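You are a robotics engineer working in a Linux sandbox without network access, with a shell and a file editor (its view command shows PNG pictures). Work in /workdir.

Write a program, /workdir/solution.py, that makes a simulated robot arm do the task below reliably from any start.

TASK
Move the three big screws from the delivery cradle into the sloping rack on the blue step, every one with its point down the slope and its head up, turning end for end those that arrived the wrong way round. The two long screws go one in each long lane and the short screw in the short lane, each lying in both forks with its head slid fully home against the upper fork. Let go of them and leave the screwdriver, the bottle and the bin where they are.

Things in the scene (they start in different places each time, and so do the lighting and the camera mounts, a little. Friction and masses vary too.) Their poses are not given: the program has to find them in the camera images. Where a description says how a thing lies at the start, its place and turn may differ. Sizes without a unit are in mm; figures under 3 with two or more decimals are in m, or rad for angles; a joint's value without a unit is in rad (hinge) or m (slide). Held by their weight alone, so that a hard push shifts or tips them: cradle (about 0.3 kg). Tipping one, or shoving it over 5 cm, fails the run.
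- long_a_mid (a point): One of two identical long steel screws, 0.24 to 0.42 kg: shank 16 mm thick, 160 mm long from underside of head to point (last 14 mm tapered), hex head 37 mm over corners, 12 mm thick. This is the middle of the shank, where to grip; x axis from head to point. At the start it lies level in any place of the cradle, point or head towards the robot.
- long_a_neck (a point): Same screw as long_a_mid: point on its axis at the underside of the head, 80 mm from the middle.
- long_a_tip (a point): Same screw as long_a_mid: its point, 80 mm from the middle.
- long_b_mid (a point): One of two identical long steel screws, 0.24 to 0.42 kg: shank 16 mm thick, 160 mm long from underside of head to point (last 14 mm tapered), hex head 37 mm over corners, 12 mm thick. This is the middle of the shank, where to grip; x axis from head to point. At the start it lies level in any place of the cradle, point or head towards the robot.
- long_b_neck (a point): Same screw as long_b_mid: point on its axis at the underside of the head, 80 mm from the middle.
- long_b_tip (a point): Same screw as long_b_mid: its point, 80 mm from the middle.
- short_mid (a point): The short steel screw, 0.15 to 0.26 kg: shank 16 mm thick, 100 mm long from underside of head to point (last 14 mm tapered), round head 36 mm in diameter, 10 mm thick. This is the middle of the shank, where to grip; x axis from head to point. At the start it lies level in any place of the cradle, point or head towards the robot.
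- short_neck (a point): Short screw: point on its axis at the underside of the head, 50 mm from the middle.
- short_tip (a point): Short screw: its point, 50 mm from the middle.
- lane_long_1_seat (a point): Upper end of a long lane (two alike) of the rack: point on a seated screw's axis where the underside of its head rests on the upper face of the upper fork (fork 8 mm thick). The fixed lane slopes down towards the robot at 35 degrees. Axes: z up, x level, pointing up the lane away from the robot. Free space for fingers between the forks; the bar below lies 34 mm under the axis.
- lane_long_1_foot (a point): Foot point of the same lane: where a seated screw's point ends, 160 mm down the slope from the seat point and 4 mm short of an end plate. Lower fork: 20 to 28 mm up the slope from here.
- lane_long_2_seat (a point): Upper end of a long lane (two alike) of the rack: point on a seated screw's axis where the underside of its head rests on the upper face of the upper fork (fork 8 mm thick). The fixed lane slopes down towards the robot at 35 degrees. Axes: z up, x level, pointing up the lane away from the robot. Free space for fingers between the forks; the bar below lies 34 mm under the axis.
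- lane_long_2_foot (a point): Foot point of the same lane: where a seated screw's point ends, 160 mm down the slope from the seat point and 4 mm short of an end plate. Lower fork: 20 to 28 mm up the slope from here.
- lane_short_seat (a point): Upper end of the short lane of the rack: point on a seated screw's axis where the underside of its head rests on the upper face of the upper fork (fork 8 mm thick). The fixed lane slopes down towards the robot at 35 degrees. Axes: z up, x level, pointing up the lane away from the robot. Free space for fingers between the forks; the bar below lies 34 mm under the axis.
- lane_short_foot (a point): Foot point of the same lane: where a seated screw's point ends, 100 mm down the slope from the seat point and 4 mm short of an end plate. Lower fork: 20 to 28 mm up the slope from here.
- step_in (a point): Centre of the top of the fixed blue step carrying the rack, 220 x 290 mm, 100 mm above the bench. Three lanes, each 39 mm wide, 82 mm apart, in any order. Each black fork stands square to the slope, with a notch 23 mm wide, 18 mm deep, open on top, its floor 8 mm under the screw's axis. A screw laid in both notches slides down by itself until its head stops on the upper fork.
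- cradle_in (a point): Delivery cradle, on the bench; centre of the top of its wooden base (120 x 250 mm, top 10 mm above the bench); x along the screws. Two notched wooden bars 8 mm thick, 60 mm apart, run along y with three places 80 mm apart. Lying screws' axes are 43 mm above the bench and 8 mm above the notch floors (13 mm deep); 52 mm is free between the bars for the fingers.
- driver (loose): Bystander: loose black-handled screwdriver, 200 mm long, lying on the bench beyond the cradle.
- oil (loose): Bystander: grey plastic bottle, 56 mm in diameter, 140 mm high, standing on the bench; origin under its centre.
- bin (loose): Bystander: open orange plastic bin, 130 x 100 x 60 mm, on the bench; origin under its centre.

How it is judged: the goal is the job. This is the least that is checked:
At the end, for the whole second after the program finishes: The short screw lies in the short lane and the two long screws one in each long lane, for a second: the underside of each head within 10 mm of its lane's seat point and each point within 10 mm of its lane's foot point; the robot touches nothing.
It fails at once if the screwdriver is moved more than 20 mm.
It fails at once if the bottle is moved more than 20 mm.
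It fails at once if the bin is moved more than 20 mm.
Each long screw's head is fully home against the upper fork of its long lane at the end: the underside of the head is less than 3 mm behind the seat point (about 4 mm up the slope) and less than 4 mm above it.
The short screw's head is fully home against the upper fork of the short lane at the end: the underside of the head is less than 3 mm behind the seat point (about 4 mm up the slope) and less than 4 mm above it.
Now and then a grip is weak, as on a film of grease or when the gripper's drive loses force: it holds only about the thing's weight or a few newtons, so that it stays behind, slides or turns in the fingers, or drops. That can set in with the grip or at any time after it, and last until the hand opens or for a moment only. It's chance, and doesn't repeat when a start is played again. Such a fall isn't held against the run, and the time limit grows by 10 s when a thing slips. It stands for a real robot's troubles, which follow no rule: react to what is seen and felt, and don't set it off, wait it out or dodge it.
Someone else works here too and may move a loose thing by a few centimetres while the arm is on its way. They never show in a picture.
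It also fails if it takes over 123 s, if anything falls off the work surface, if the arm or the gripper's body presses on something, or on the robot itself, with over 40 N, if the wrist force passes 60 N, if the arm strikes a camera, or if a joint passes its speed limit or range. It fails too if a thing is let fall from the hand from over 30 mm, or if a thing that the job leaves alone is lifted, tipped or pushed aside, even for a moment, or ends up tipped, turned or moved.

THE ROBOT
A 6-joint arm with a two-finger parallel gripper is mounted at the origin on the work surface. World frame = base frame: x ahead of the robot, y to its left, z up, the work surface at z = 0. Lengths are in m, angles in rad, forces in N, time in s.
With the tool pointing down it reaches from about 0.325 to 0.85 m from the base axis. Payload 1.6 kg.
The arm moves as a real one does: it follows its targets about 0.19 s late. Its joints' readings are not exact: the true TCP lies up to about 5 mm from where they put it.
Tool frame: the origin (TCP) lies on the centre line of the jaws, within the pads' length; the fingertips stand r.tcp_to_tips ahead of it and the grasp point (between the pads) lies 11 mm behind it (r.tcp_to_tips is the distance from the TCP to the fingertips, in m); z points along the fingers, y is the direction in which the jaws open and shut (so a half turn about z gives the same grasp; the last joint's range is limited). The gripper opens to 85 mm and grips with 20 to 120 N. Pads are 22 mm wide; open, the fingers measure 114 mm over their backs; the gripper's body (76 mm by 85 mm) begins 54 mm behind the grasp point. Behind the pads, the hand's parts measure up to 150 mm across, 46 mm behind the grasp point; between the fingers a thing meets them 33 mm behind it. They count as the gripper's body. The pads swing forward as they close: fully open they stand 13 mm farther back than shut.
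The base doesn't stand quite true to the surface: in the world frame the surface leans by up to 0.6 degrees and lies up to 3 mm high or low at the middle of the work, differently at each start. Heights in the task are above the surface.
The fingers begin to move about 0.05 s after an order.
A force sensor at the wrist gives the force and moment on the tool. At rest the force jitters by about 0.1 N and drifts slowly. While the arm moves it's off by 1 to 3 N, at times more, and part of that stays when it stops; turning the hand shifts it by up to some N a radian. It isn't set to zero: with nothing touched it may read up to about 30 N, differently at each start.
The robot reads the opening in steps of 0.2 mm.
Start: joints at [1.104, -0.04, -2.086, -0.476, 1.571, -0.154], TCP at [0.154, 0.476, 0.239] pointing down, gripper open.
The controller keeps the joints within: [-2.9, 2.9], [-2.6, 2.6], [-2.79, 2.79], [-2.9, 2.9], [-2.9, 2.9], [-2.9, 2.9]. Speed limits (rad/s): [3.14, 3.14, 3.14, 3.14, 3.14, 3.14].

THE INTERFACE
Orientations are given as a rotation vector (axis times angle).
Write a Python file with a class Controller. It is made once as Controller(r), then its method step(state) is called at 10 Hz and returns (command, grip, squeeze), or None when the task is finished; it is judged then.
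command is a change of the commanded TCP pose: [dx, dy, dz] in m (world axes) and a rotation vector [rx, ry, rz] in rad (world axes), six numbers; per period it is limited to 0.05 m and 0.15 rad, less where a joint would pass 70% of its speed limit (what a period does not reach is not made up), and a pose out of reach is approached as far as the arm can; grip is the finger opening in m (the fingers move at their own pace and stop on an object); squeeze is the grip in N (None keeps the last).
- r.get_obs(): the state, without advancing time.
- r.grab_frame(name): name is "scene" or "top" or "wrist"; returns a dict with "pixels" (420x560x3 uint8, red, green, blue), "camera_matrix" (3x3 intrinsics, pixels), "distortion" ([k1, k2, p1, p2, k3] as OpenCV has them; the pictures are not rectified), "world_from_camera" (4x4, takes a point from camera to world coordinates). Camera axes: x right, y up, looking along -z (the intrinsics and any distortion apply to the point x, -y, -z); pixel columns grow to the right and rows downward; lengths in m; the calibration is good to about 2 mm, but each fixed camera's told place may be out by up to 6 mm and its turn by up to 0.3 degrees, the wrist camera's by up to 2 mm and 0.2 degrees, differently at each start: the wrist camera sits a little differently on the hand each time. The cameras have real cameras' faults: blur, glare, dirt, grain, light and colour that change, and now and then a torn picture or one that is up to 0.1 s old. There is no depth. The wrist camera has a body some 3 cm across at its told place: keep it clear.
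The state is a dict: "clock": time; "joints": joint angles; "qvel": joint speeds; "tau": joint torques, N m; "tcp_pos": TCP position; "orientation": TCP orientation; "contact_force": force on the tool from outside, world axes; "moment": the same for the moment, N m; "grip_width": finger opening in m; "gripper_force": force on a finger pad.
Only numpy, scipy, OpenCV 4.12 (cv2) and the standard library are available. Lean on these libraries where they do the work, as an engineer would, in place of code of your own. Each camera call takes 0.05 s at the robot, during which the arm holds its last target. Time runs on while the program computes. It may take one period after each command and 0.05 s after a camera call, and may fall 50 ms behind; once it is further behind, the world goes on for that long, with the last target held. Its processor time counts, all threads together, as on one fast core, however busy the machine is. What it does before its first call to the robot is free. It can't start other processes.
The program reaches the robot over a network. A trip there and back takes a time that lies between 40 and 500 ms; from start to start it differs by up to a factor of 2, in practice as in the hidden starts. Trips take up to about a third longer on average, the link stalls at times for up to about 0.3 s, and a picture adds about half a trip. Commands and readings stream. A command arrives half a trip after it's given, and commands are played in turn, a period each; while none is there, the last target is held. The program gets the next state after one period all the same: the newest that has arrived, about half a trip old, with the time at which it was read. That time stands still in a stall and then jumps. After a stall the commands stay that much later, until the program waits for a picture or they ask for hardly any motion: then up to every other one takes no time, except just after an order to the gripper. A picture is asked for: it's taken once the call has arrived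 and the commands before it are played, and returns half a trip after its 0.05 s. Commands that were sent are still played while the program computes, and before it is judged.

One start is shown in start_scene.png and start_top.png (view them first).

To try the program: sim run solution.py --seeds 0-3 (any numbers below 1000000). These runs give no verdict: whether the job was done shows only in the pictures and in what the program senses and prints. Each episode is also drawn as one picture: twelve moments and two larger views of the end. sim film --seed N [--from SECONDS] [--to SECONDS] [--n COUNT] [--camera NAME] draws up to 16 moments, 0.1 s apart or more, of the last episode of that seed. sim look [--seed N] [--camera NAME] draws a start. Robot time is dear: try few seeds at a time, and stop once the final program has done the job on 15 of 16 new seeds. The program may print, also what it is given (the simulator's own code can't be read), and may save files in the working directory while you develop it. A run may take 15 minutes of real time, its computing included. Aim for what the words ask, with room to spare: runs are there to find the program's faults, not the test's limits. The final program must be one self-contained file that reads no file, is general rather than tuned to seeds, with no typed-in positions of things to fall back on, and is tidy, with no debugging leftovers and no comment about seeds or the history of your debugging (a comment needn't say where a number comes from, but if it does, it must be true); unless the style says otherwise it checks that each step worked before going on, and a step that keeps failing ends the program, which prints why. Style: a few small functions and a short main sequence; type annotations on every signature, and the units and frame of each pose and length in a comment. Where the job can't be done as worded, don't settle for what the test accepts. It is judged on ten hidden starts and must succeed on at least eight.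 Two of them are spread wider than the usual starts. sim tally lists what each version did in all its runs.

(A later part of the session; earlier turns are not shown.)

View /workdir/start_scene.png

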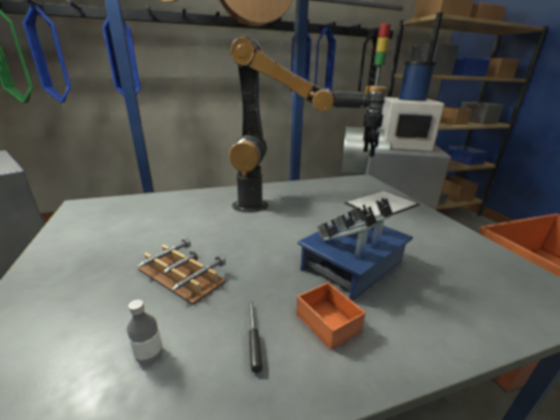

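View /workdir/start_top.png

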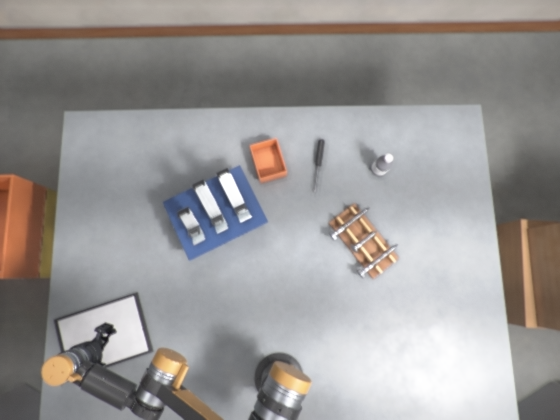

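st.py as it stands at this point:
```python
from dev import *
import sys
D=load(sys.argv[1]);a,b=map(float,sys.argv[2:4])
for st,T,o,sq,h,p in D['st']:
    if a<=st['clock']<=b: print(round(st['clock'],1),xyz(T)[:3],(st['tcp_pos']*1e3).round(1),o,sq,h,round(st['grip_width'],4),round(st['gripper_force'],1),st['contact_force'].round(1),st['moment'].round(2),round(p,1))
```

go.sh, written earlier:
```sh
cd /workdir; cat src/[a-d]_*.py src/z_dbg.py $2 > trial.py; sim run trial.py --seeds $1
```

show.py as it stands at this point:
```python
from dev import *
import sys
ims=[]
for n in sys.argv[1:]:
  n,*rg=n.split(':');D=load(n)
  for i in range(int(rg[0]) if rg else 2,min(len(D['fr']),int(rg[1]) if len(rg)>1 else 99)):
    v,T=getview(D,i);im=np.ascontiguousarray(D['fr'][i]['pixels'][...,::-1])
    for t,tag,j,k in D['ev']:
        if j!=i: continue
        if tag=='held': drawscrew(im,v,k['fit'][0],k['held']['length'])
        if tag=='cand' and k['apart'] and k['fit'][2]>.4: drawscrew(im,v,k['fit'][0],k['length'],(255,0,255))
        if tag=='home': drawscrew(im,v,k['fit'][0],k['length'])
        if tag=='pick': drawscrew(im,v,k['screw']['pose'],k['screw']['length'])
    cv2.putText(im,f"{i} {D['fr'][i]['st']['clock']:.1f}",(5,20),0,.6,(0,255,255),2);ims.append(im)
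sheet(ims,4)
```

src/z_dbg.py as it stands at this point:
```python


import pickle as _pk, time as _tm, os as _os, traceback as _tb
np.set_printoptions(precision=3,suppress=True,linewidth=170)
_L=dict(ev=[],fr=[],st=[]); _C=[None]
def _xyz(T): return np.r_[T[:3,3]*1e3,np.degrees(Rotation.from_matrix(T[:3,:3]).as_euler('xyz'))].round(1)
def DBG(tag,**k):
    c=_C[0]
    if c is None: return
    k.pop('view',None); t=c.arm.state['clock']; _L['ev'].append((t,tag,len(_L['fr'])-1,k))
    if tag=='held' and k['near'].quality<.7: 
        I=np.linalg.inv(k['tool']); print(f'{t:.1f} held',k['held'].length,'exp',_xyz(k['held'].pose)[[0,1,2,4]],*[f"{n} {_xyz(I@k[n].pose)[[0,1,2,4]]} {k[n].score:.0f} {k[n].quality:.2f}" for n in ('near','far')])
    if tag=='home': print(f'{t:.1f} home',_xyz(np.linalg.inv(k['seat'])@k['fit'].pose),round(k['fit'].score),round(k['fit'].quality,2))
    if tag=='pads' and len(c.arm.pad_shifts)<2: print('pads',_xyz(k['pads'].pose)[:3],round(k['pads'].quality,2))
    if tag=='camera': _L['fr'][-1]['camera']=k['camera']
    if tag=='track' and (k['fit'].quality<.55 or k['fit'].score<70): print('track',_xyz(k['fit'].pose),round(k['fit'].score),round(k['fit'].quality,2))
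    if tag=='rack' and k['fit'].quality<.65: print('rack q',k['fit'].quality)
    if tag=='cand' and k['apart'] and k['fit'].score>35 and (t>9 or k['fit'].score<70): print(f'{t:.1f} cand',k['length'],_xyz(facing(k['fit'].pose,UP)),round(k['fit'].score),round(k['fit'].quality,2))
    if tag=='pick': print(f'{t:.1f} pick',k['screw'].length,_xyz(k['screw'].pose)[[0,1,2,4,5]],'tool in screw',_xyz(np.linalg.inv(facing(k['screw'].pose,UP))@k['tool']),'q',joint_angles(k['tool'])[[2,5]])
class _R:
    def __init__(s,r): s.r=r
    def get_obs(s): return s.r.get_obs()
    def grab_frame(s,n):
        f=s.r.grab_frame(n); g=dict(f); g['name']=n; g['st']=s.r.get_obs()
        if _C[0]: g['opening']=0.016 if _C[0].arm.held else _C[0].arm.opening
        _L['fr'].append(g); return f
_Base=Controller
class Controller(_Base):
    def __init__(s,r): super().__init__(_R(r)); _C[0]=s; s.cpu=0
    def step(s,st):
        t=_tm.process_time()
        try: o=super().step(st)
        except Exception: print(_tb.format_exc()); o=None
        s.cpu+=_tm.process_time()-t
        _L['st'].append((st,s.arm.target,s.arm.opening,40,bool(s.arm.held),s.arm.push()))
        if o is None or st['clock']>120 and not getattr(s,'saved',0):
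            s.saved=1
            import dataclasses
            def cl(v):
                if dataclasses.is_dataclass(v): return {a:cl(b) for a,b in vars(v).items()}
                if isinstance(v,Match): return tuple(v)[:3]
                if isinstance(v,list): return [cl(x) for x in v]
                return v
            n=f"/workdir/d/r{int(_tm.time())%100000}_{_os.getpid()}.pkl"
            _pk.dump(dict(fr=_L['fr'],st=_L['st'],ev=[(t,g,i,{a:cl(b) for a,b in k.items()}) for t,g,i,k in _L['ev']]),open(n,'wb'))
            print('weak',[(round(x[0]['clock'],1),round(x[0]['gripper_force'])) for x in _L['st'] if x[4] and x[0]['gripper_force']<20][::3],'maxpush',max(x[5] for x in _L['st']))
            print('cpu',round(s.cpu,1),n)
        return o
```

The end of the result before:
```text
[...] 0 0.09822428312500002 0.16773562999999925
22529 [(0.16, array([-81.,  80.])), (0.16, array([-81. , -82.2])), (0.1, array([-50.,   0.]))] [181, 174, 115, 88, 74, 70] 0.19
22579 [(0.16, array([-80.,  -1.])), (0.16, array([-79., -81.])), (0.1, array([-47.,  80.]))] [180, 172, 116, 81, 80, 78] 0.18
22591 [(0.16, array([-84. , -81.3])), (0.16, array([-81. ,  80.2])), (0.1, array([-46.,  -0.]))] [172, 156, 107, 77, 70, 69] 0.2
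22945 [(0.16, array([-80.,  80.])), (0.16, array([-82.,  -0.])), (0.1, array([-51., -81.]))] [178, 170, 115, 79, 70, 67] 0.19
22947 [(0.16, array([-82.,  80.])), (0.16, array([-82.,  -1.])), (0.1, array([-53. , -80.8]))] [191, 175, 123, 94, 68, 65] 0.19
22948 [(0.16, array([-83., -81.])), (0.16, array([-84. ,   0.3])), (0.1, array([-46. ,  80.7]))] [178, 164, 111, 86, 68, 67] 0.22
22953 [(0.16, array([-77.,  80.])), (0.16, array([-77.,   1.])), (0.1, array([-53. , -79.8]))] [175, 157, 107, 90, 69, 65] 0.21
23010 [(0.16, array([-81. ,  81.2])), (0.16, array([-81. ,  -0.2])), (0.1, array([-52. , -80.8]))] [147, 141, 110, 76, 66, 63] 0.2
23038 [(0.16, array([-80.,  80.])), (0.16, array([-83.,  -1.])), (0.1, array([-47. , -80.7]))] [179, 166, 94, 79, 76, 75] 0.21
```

```bash
cd /workdir; cat > inj.py <<'E'

import random as _rd
_B2=Controller
class Controller(_B2):
    """Development only: forces faults to exercise the recovery."""
    def __init__(s,r): super().__init__(r); s.n=0; s.was=False; s.t=0; s.at=_rd.randint(18,50); s.k=_rd.choice((2,3))
    def step(s,st):
        h=bool(s.arm.held)
        if h and not s.was: s.n+=1; s.t=0
        s.was=h; s.t+=1
        if h and s.n==1 and FORCE_DOWN: s.arm.held.doubts=2
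        o=super().step(st)
        if o is not None and h and s.n==s.k+FORCE_DOWN and s.at<=s.t<s.at+3:
            if s.t==s.at: print('INJECT drop',round(st['clock'],1),st['tcp_pos'])
            o=(o[0],0.024,o[2])
        return o
FORCE_DOWN=1
E
bash go.sh 14,1,16 inj.py
```

```text
seed 14: ran (134.27 s, 19.32 s of it while the program computed)
  peaks (forces smoothed over 0.04 s; joint_speed as a share of its limit): {'wrist_N': 4.34, 'joint_speed': 0.47}
  printed:
    pads [ 0.  -0.4  0. ] 1.36
    7.4 cand 0.1 [ 557.  -328.9   37.9    0.     0.  -174.2] 65 0.64
    12.0 pick 0.1 [ 465.1 -418.6   39.3   -0.3    5.8] tool in screw [ 39.9   0.  -10.8 180.   10.  180. ] q [-1.876  2.195]
    Setback at 23.1 s: the screw sat badly in the fingers and was put down.
    27.5 cand 0.1 [ 304.6 -455.2   -0.9   -0.    -6.9    1.7] 80 0.58
    32.5 pick 0.16 [ 413.3 -262.4   38.9   -0.2    5.3] tool in screw [ 71.9  -0.  -10.8 180.   10.  180. ] q [-2.238  2.383]
    46.9 home [ 0.  -0.8 -0.1  0.1 -0.  -0.2] 195 0.8
    51.5 pick 0.16 [ 419.4 -341.9   38.9   -0.2    5.1] tool in screw [  75.9    0.   -10.8 -180.    10.  -180. ] q [-2.072  2.288]
    INJECT drop 58.5 [ 0.435 -0.112  0.141]
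    Setback at 59.4 s: the screw slipped out of the hand.
    63.0 cand 0.16 [399.  159.3  68.7  -0.   34.3 -51.2] 80 0.45
    63.0 cand 0.1 [418.  140.5  62.4   0.  -34.5 -46.9] 52 0.35
    68.7 pick 0.1 [ 311.6 -454.8   18.2   10.2    1. ] tool in screw [ 33.    0.   -5.9 180.   10.  180. ] q [-2.075  2.067]
    83.4 home [-0.5  0.7  0.1  0.   0.  -0.6] 101 0.71
    Setback at 83.4 s: no way to grip a screw.
    87.3 cand 0.16 [504.6  41.3  72.1  -0.   25.8 134.2] 68 0.81
    Setback at 87.3 s: no way to grip a screw.
    91.7 home [-0.6 -3.7  0.  -2.   0.   2.1] 1 0.32
    91.7 home [-0.4 -1.   0.2 -0.4 -0.   0.1] 177 0.82
    91.7 home [-0.   0.3  0.1 -0.3 -0.  -0.3] 111 0.96
    99.7 home [-0.3 -3.4  0.  -2.1  0.   2.3] 5 0.33
    99.7 home [-0.9 -0.1  0.1 -0.4 -0.  -0.2] 174 0.78
    99.7 home [ 0.1  0.3  0.1 -0.4 -0.  -0.3] 114 0.97
    103.2 cand 0.16 [508.1  31.2  -5.3   0.   -6.7 134.1] 108 0.93
    Setback at 103.2 s: no way to grip a screw.
    107.7 cand 0.16 [382.3 176.6 -26.7  -0.  -34.4 -49.3] 102 0.45
    107.7 cand 0.1 [461.2  83.3  56.9   0.   34.4 130.7] 82 0.61
    107.7 cand 0.16 [403.4 147.3  39.3  -0.  -34.4 -45.9] 82 0.37
    107.7 cand 0.1 [480.7  64.8 116.6   0.   34.3 132.1] 62 0.44
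    Setback at 107.7 s: no way to grip a screw.
    112.1 cand 0.1 [469.2  75.4  14.1   0.    6.9 134.2] 72 0.92
    112.1 cand 0.16 [389.7 163.1 134.7  -0.   34.4 -47.8] 71 0.5
    112.1 cand 0.16 [510.5  30.2  -0.5   0.   -3.4 133.3] 58 0.89
    117.3 pick 0.16 [390.8 162.5 121.6  30.9 -48.4] tool in screw [ 46.   0.   0. 180.  10. 180.] q [-2.303 -2.333]
    weak [(59.0, 2), (59.3, 0)] maxpush 10.069173818503529
    cpu 14.2 /workdir/d/r23489_21710.pkl
    Setback at 121.1 s: the fingers did not close on the shank.
    126.6 cand 0.16 [511.2  29.9   3.2   0.   -3.4 132.4] 97 0.68
    126.6 cand 0.16 [390.6 160.8  56.1  -0.  -17.2 -46.8] 87 0.51
    126.6 cand 0.1 [425.6 119.  101.1   0.    8.6 -44.1] 38 0.55
    Setback at 126.6 s: no way to grip a screw.
    130.9 cand 0.16 [385.1 172.4  -0.9   0.   -6.9 -48.4] 88 0.48
    130.9 cand 0.16 [406.3 150.6  39.9  -0.  -34.3 -48.9] 88 0.41
    130.9 cand 0.1 [422.  134.4  75.3  -0.  -17.2 -51. ] 57 0.38
    Gave up: no way to grip a screw.
    weak [(59.0, 2), (59.3, 0)] maxpush 10.069173818503529
    cpu 18.3 /workdir/d/r23505_21710.pkl
seed 1: ran (117.84 s, 13.46 s of it while the program computed)
  peaks (forces smoothed over 0.04 s; joint_speed as a share of its limit): {'wrist_N': 50.3, 'joint_speed': 0.46}
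  printed:
    pads [ 0.  -2.2  0. ] 1.36
    10.6 pick 0.1 [ 532.8 -156.5   38.8    0.1   11.5] tool in screw [  41.9   -0.   -10.8 -180.    10.  -180. ] q [-2.098  2.529]
    Setback at 21.5 s: the screw sat badly in the fingers and was put down.
    25.6 cand 0.1 [ 426.1 -336.5    0.1   -0.    -3.5   16.4] 83 0.52
    30.4 pick 0.16 [ 520.6 -240.7   38.8    0.3   11.6] tool in screw [ 70.   0. -11. 180.   0. 180.] q [-1.864  2.451]
    38.5 held 0.16 exp [ 70.5  -0.3 -11.   -0. ] near [ 69.   1. -15.  -0.] 26 0.67 far [70.4 -0.3 -6.8  3.4] 23 0.58
    43.0 home [-0.1  0.2  0.1 -0.2 -0.   0. ] 162 0.64
    47.6 pick 0.16 [485.7 -84.7  38.8   0.1  11.5] tool in screw [ 75.9   0.  -10.8 180.   10.  180. ] q [-2.193  2.656]
    INJECT drop 53.6 [ 0.461 -0.056  0.223]
    Setback at 54.5 s: the screw slipped out of the hand.
    57.6 cand 0.16 [459.7 -84.6  -4.7   0.   -6.9  88.3] 131 0.67
    57.6 cand 0.16 [576.  169.4 106.7   0.   26.3  36.3] 42 0.39
    track [ 427.5 -333.8   20.5   -0.2    8.9   15.2] 68 0.51
    61.3 pick 0.1 [ 427.5 -333.8   20.5    8.9   15.2] tool in screw [  33.9    0.   -10.8 -180.    10.  -180. ] q [-2.108  2.115]
    Setback at 64.5 s: met a force of 33 N.
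    72.8 home [-0.7  1.3  0.   0.8  0.  -1.1] 83 0.58
    Setback at 75.5 s: no way to grip the screw.
    80.4 cand 0.16 [461.5 -91.9   9.3   0.    3.4  88.3] 139 0.55
    track [466.  -89.5  23.    0.   12.1  89.2] 110 0.47
    track [465.2 -88.8  11.8   0.1  14.8  89.6] 124 0.49
    Setback at 87.2 s: no way to grip the screw.
    90.4 cand 0.16 [461.7 -86.6  13.1  -0.    6.9  88.3] 127 0.57
    90.4 cand 0.16 [556.8 142.  106.3  -0.   26.8  25.3] 45 0.38
    Setback at 93.5 s: no way to grip the screw.
    98.4 cand 0.16 [461.9 -92.   12.6   0.    6.9  88.3] 133 0.52
    track [462.2 -85.7  22.7   0.3   4.8  89.7] 74 0.42
    103.9 pick 0.16 [462.2 -85.7  22.7   4.8  89.7] tool in screw [ 53.9  -0.  -10.8 180.   10.  180. ] q [-2.406  1.296]
    116.2 home [ 0.3 -0.1 -0.1 -0.  -0.1 -0.1] 177 0.7
    Done: all three screws are home.
    weak [(54.0, 19), (54.3, 0)] maxpush 41.35444742290423
    cpu 12.4 /workdir/d/r23485_21711.pkl
seed 16: stopped at 41.27 s: the force at the wrist passed 60 N (41.27 s, 2.52 s of it while the program computed)
  peaks (forces smoothed over 0.04 s; joint_speed as a share of its limit): {'wrist_N': 60.22, 'joint_speed': 0.42}
  printed:
    pads [ 0.  -1.2 -1. ] 1.34
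    10.8 pick 0.1 [ 544.  -241.4   43.8    0.2   23.4] tool in screw [ 41.9   0.9 -10.8 174.9  10.  179.1] q [-1.935  2.188]
    Setback at 21.1 s: the screw sat badly in the fingers and was put down.
    25.2 cand 0.16 [ 480.3 -182.9   43.    -0.     0.1   23.4] 87 0.74
    25.2 cand 0.16 [ 552.3 -309.2   16.4    0.     3.4 -163.6] 86 0.27
    25.2 cand 0.1 [ 424.6 -345.7   11.9    0.     0.    16.4] 81 0.52
    track [ 429.5 -341.    28.3    0.1    6.8   16.9] 62 0.56
    30.0 pick 0.1 [ 429.5 -341.    28.3    6.8   16.9] tool in screw [ 33.9   0.  -10.8 180.   10.  180. ] q [-2.106  2.069]
seed 1 drawn, picture: /workdir/pics/film_16_1.png
seed 14 drawn, picture: /workdir/pics/film_16_14.png
seed 16 drawn, picture: /workdir/pics/film_16_16.png
3 run
```

```bash
cd /workdir; sed -i "s/k\['fit'\]\[2\]>.4/k['fit'][1]>50/; s/        if tag=='pick'.*/        if tag=='track': drawscrew(im,v,k['fit'][0],k['length'])/" show.py; python3 show.py 23485:6:7 23485:11:14 23485:17:21 23505:6:7 23505:13:15 23505:18:19 23505:22:24 23505:26:28; python3 st.py 23485 63 66
```

View /workdir/m.png

```bash
cd /workdir; sim film --seed 16 --from 30 --to 41.2 --n 12 --camera wrist
```

```text
Traceback (most recent call last):
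  File "/workdir/show.py", line 5, in <module>
    n,*rg=n.split(':');D=load(n)
                         ~~~~^^^
  File "/workdir/dev.py", line 17, in load
    D=pickle.load(open(glob.glob(f'/workdir/d/r{n}*')[0],'rb'));D['mount']=np.linalg.solve(tool_of(D['fr'][0]['st']),D['fr'][0]['world_from_camera']);return D
ModuleNotFoundError: No module named 'program'
Traceback (most recent call last):
  File "/workdir/st.py", line 3, in <module>
    D=load(sys.argv[1]);a,b=map(float,sys.argv[2:4])
  File "/workdir/dev.py", line 17, in load
    D=pickle.load(open(glob.glob(f'/workdir/d/r{n}*')[0],'rb'));D['mount']=np.linalg.solve(tool_of(D['fr'][0]['st']),D['fr'][0]['world_from_camera']);return D
ModuleNotFoundError: No module named 'program'
```

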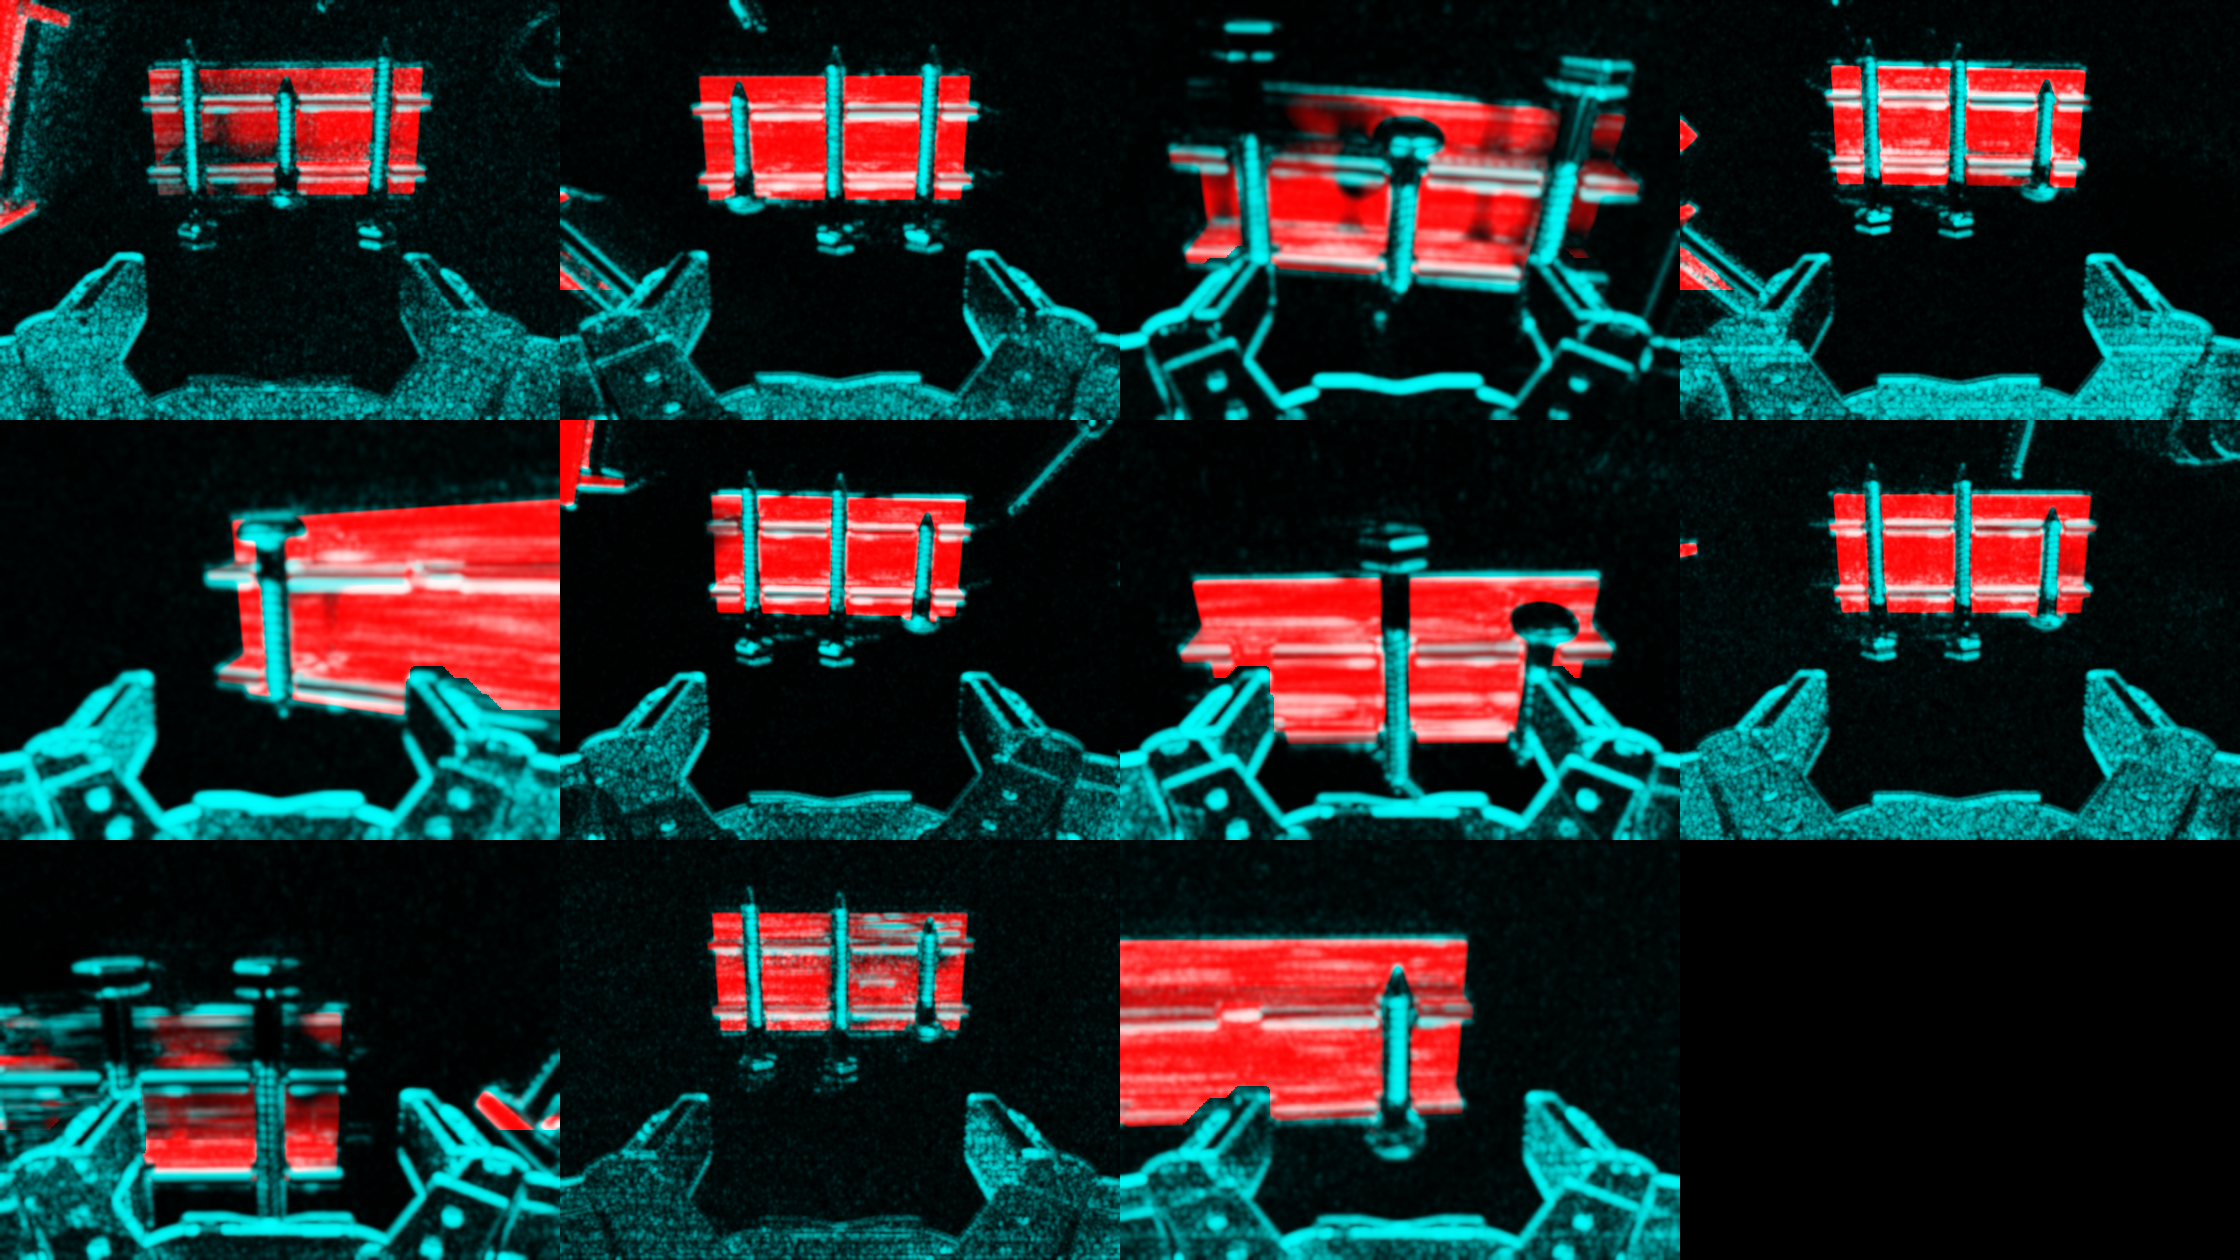

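```text
picture: /workdir/pics/part_0_16.png
```

```bash
cd /workdir; echo "class View: pass" > program.py; sed -i 's/                if isinstance(v,list)/                if isinstance(v,View): return None\n&/' src/z_dbg.py; python3 show.py 23485:6:7 23485:11:14 23485:17:21 23505:6:7 23505:13:15 23505:18:19 23505:22:24 23505:26:28; python3 st.py 23485 63 66
```

View /workdir/m.png

View /workdir/pics/part_0_16.png

```text
63.0 [ 457.9 -325.5   17.8] [ 457.5 -325.8   35.8] 0.034 40 False 0.034 0.0 [ 0.6 -3.3 -1.6] [-0.01 -0.01  0.05] 0.3
63.2 [ 458.  -325.5   14.5] [ 457.5 -325.7   31.3] 0.034 40 False 0.034 0.0 [ 0.4 -3.1 -1.7] [-0.02 -0.01  0.05] 0.2
63.3 [ 458.1 -325.5   11.2] [ 457.5 -325.7   28.8] 0.034 40 False 0.034 0.0 [ 0.7 -3.3 -1.3] [-0.01 -0.02  0.06] 0.4
63.3 [ 458.1 -325.5    7.8] [ 457.6 -325.7   26. ] 0.034 40 False 0.034 0.0 [ 0.5 -3.3 -1.6] [-0.02 -0.01  0.06] 0.1
63.5 [ 458.2 -325.5    5.6] [ 457.7 -325.7   21.8] 0.034 40 False 0.034 0.0 [ 0.2 -3.3 -2.1] [-0.02 -0.01  0.05] 0.6
63.6 [ 458.2 -325.5    4.5] [ 457.8 -325.7   18.2] 0.034 40 False 0.034 0.0 [ 0.5 -3.3 -1.8] [-0.02 -0.01  0.06] 0.3
63.7 [ 458.2 -325.5    4.5] [ 457.8 -325.7   14.6] 0.034 40 False 0.034 0.0 [ 0.3 -3.2 -1.5] [-0.02 -0.02  0.06] 0.1
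63.8 [ 458.2 -325.5    4.5] [ 457.9 -325.6   11.6] 0.034 40 False 0.034 0.0 [ 0.9 -3.2 -1.6] [-0.01 -0.01  0.06] 0.6
63.9 [ 458.2 -325.5    4.5] [ 457.9 -325.6    8.8] 0.034 40 False 0.034 0.0 [ 0.7 -3.2 -1.9] [-0.01 -0.01  0.06] 0.5
64.0 [ 458.2 -325.5    4.5] [ 457.9 -325.6    6.2] 0.0 40 False 0.034 0.0 [ 0.3 -3.3 -1.8] [-0.01 -0.    0.06] 0.2
64.1 [ 458.2 -325.5    4.5] [ 458.1 -325.7    5.5] 0.0 40 False 0.034 5.6 [-5.4  1.8  9.4] [1.11 1.2  0.14] 13.3
64.2 [ 458.2 -325.5    4.5] [ 458.2 -325.7    5.4] 0.0 40 False 0.034 9.2 [-11.9   5.4  16.7] [2.04 2.46 0.25] 23.6
64.3 [ 458.2 -325.5    4.5] [ 458.2 -325.8    5.4] 0.0 40 False 0.034 10.0 [-13.1   6.4  18.4] [2.25 2.74 0.27] 25.9
64.4 [ 458.2 -325.5    4.5] [ 460.4 -324.     6.1] 0.0 40 False 0.0212 17.5 [-12.6  14.4  33.6] [3.81 2.77 0.21] 41.4
64.5 [ 458.2 -325.5    7.3] [ 461.1 -323.8    6.4] 0.0 40 True 0.0146 45.6 [-11.   11.2  25.4] [3.01 2.31 0.13] 32.6
64.5 [ 458.2 -325.5   10.6] [ 461.1 -323.8    6.4] 0.0 40 True 0.0146 46.0 [-11.1  11.3  26. ] [3.   2.28 0.13] 33.1
64.7 [ 458.1 -325.6   17.3] [ 461.1 -323.8    6.5] 0.0 40 True 0.0146 46.0 [-11.3  11.2  25.7] [3.   2.29 0.12] 32.9
64.8 [ 457.9 -325.6   24. ] [ 461.1 -323.8    6.4] 0.0 40 True 0.0146 46.0 [-11.2  11.2  25.8] [2.99 2.3  0.13] 33.0
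64.9 [ 457.8 -325.6   27.3] [ 461.1 -323.8    6.5] 0.0 40 True 0.0146 44.3 [-8.5  9.1 21.9] [2.53 1.75 0.11] 27.9
65.0 [ 453.3 -322.8   26. ] [ 460.4 -323.5    6.8] 0.0 40 True 0.0146 39.7 [ 1.9 -3.1 -2.7] [-0.04 -0.23  0.04] 2.0
65.1 [ 444.2 -317.    23.7] [ 459.  -324.5    9.9] 0.0 40 True 0.0146 38.8 [ 0.9 -3.5 -4.6] [ 0.   -0.03  0.05] 3.2
65.2 [ 430.5 -308.    21. ] [ 458.3 -325.7   16.1] 0.0 40 True 0.0146 38.8 [ 0.7 -3.2 -4.1] [-0.01  0.    0.05] 2.6
65.3 [ 411.9 -295.4   18.8] [ 458.  -326.2   20.6] 0.0 40 True 0.0146 38.8 [ 0.5 -3.2 -3.8] [-0.01  0.    0.05] 2.3
65.4 [ 388.5 -278.8   18.5] [ 457.1 -325.8   24.5] 0.0 40 True 0.0146 38.8 [ 1.3 -3.9 -3.3] [-0.04 -0.03  0.05] 2.1
65.5 [ 372.5 -259.9   22.8] [ 451.8 -322.3   24.4] 0.0 40 True 0.0146 38.8 [ 0.8 -3.2 -4.7] [-0.04 -0.04  0.05] 3.2
65.6 [ 365.8 -239.    30.8] [ 444.4 -317.4   23. ] 0.0 40 True 0.0146 38.8 [ 1.7 -3.5 -4.6] [-0.04 -0.04  0.05] 3.4
65.7 [ 367.6 -216.1   41.2] [ 430.7 -308.3   20.5] 0.0 40 True 0.0146 38.8 [ 1.9 -3.  -3.9] [-0.03 -0.04  0.04] 2.9
65.8 [ 377.1 -190.4   53.5] [ 416.4 -298.7   18.7] 0.0 40 True 0.0146 38.8 [ 0.6 -3.5 -3.6] [-0.02 -0.02  0.05] 2.1
65.8 [ 393.4 -160.3   68. ] [ 401.7 -287.7   17.8] 0.0 40 True 0.0146 38.8 [-0.8 -3.1 -4.4] [-0.01  0.07  0.06] 3.1
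65.9 [ 408.9 -127.4   83.5] [ 382.9 -269.4   20.2] 0.0 40 True 0.0146 38.8 [ 0.1 -4.1 -4.9] [0.02 0.14 0.04] 3.5
```

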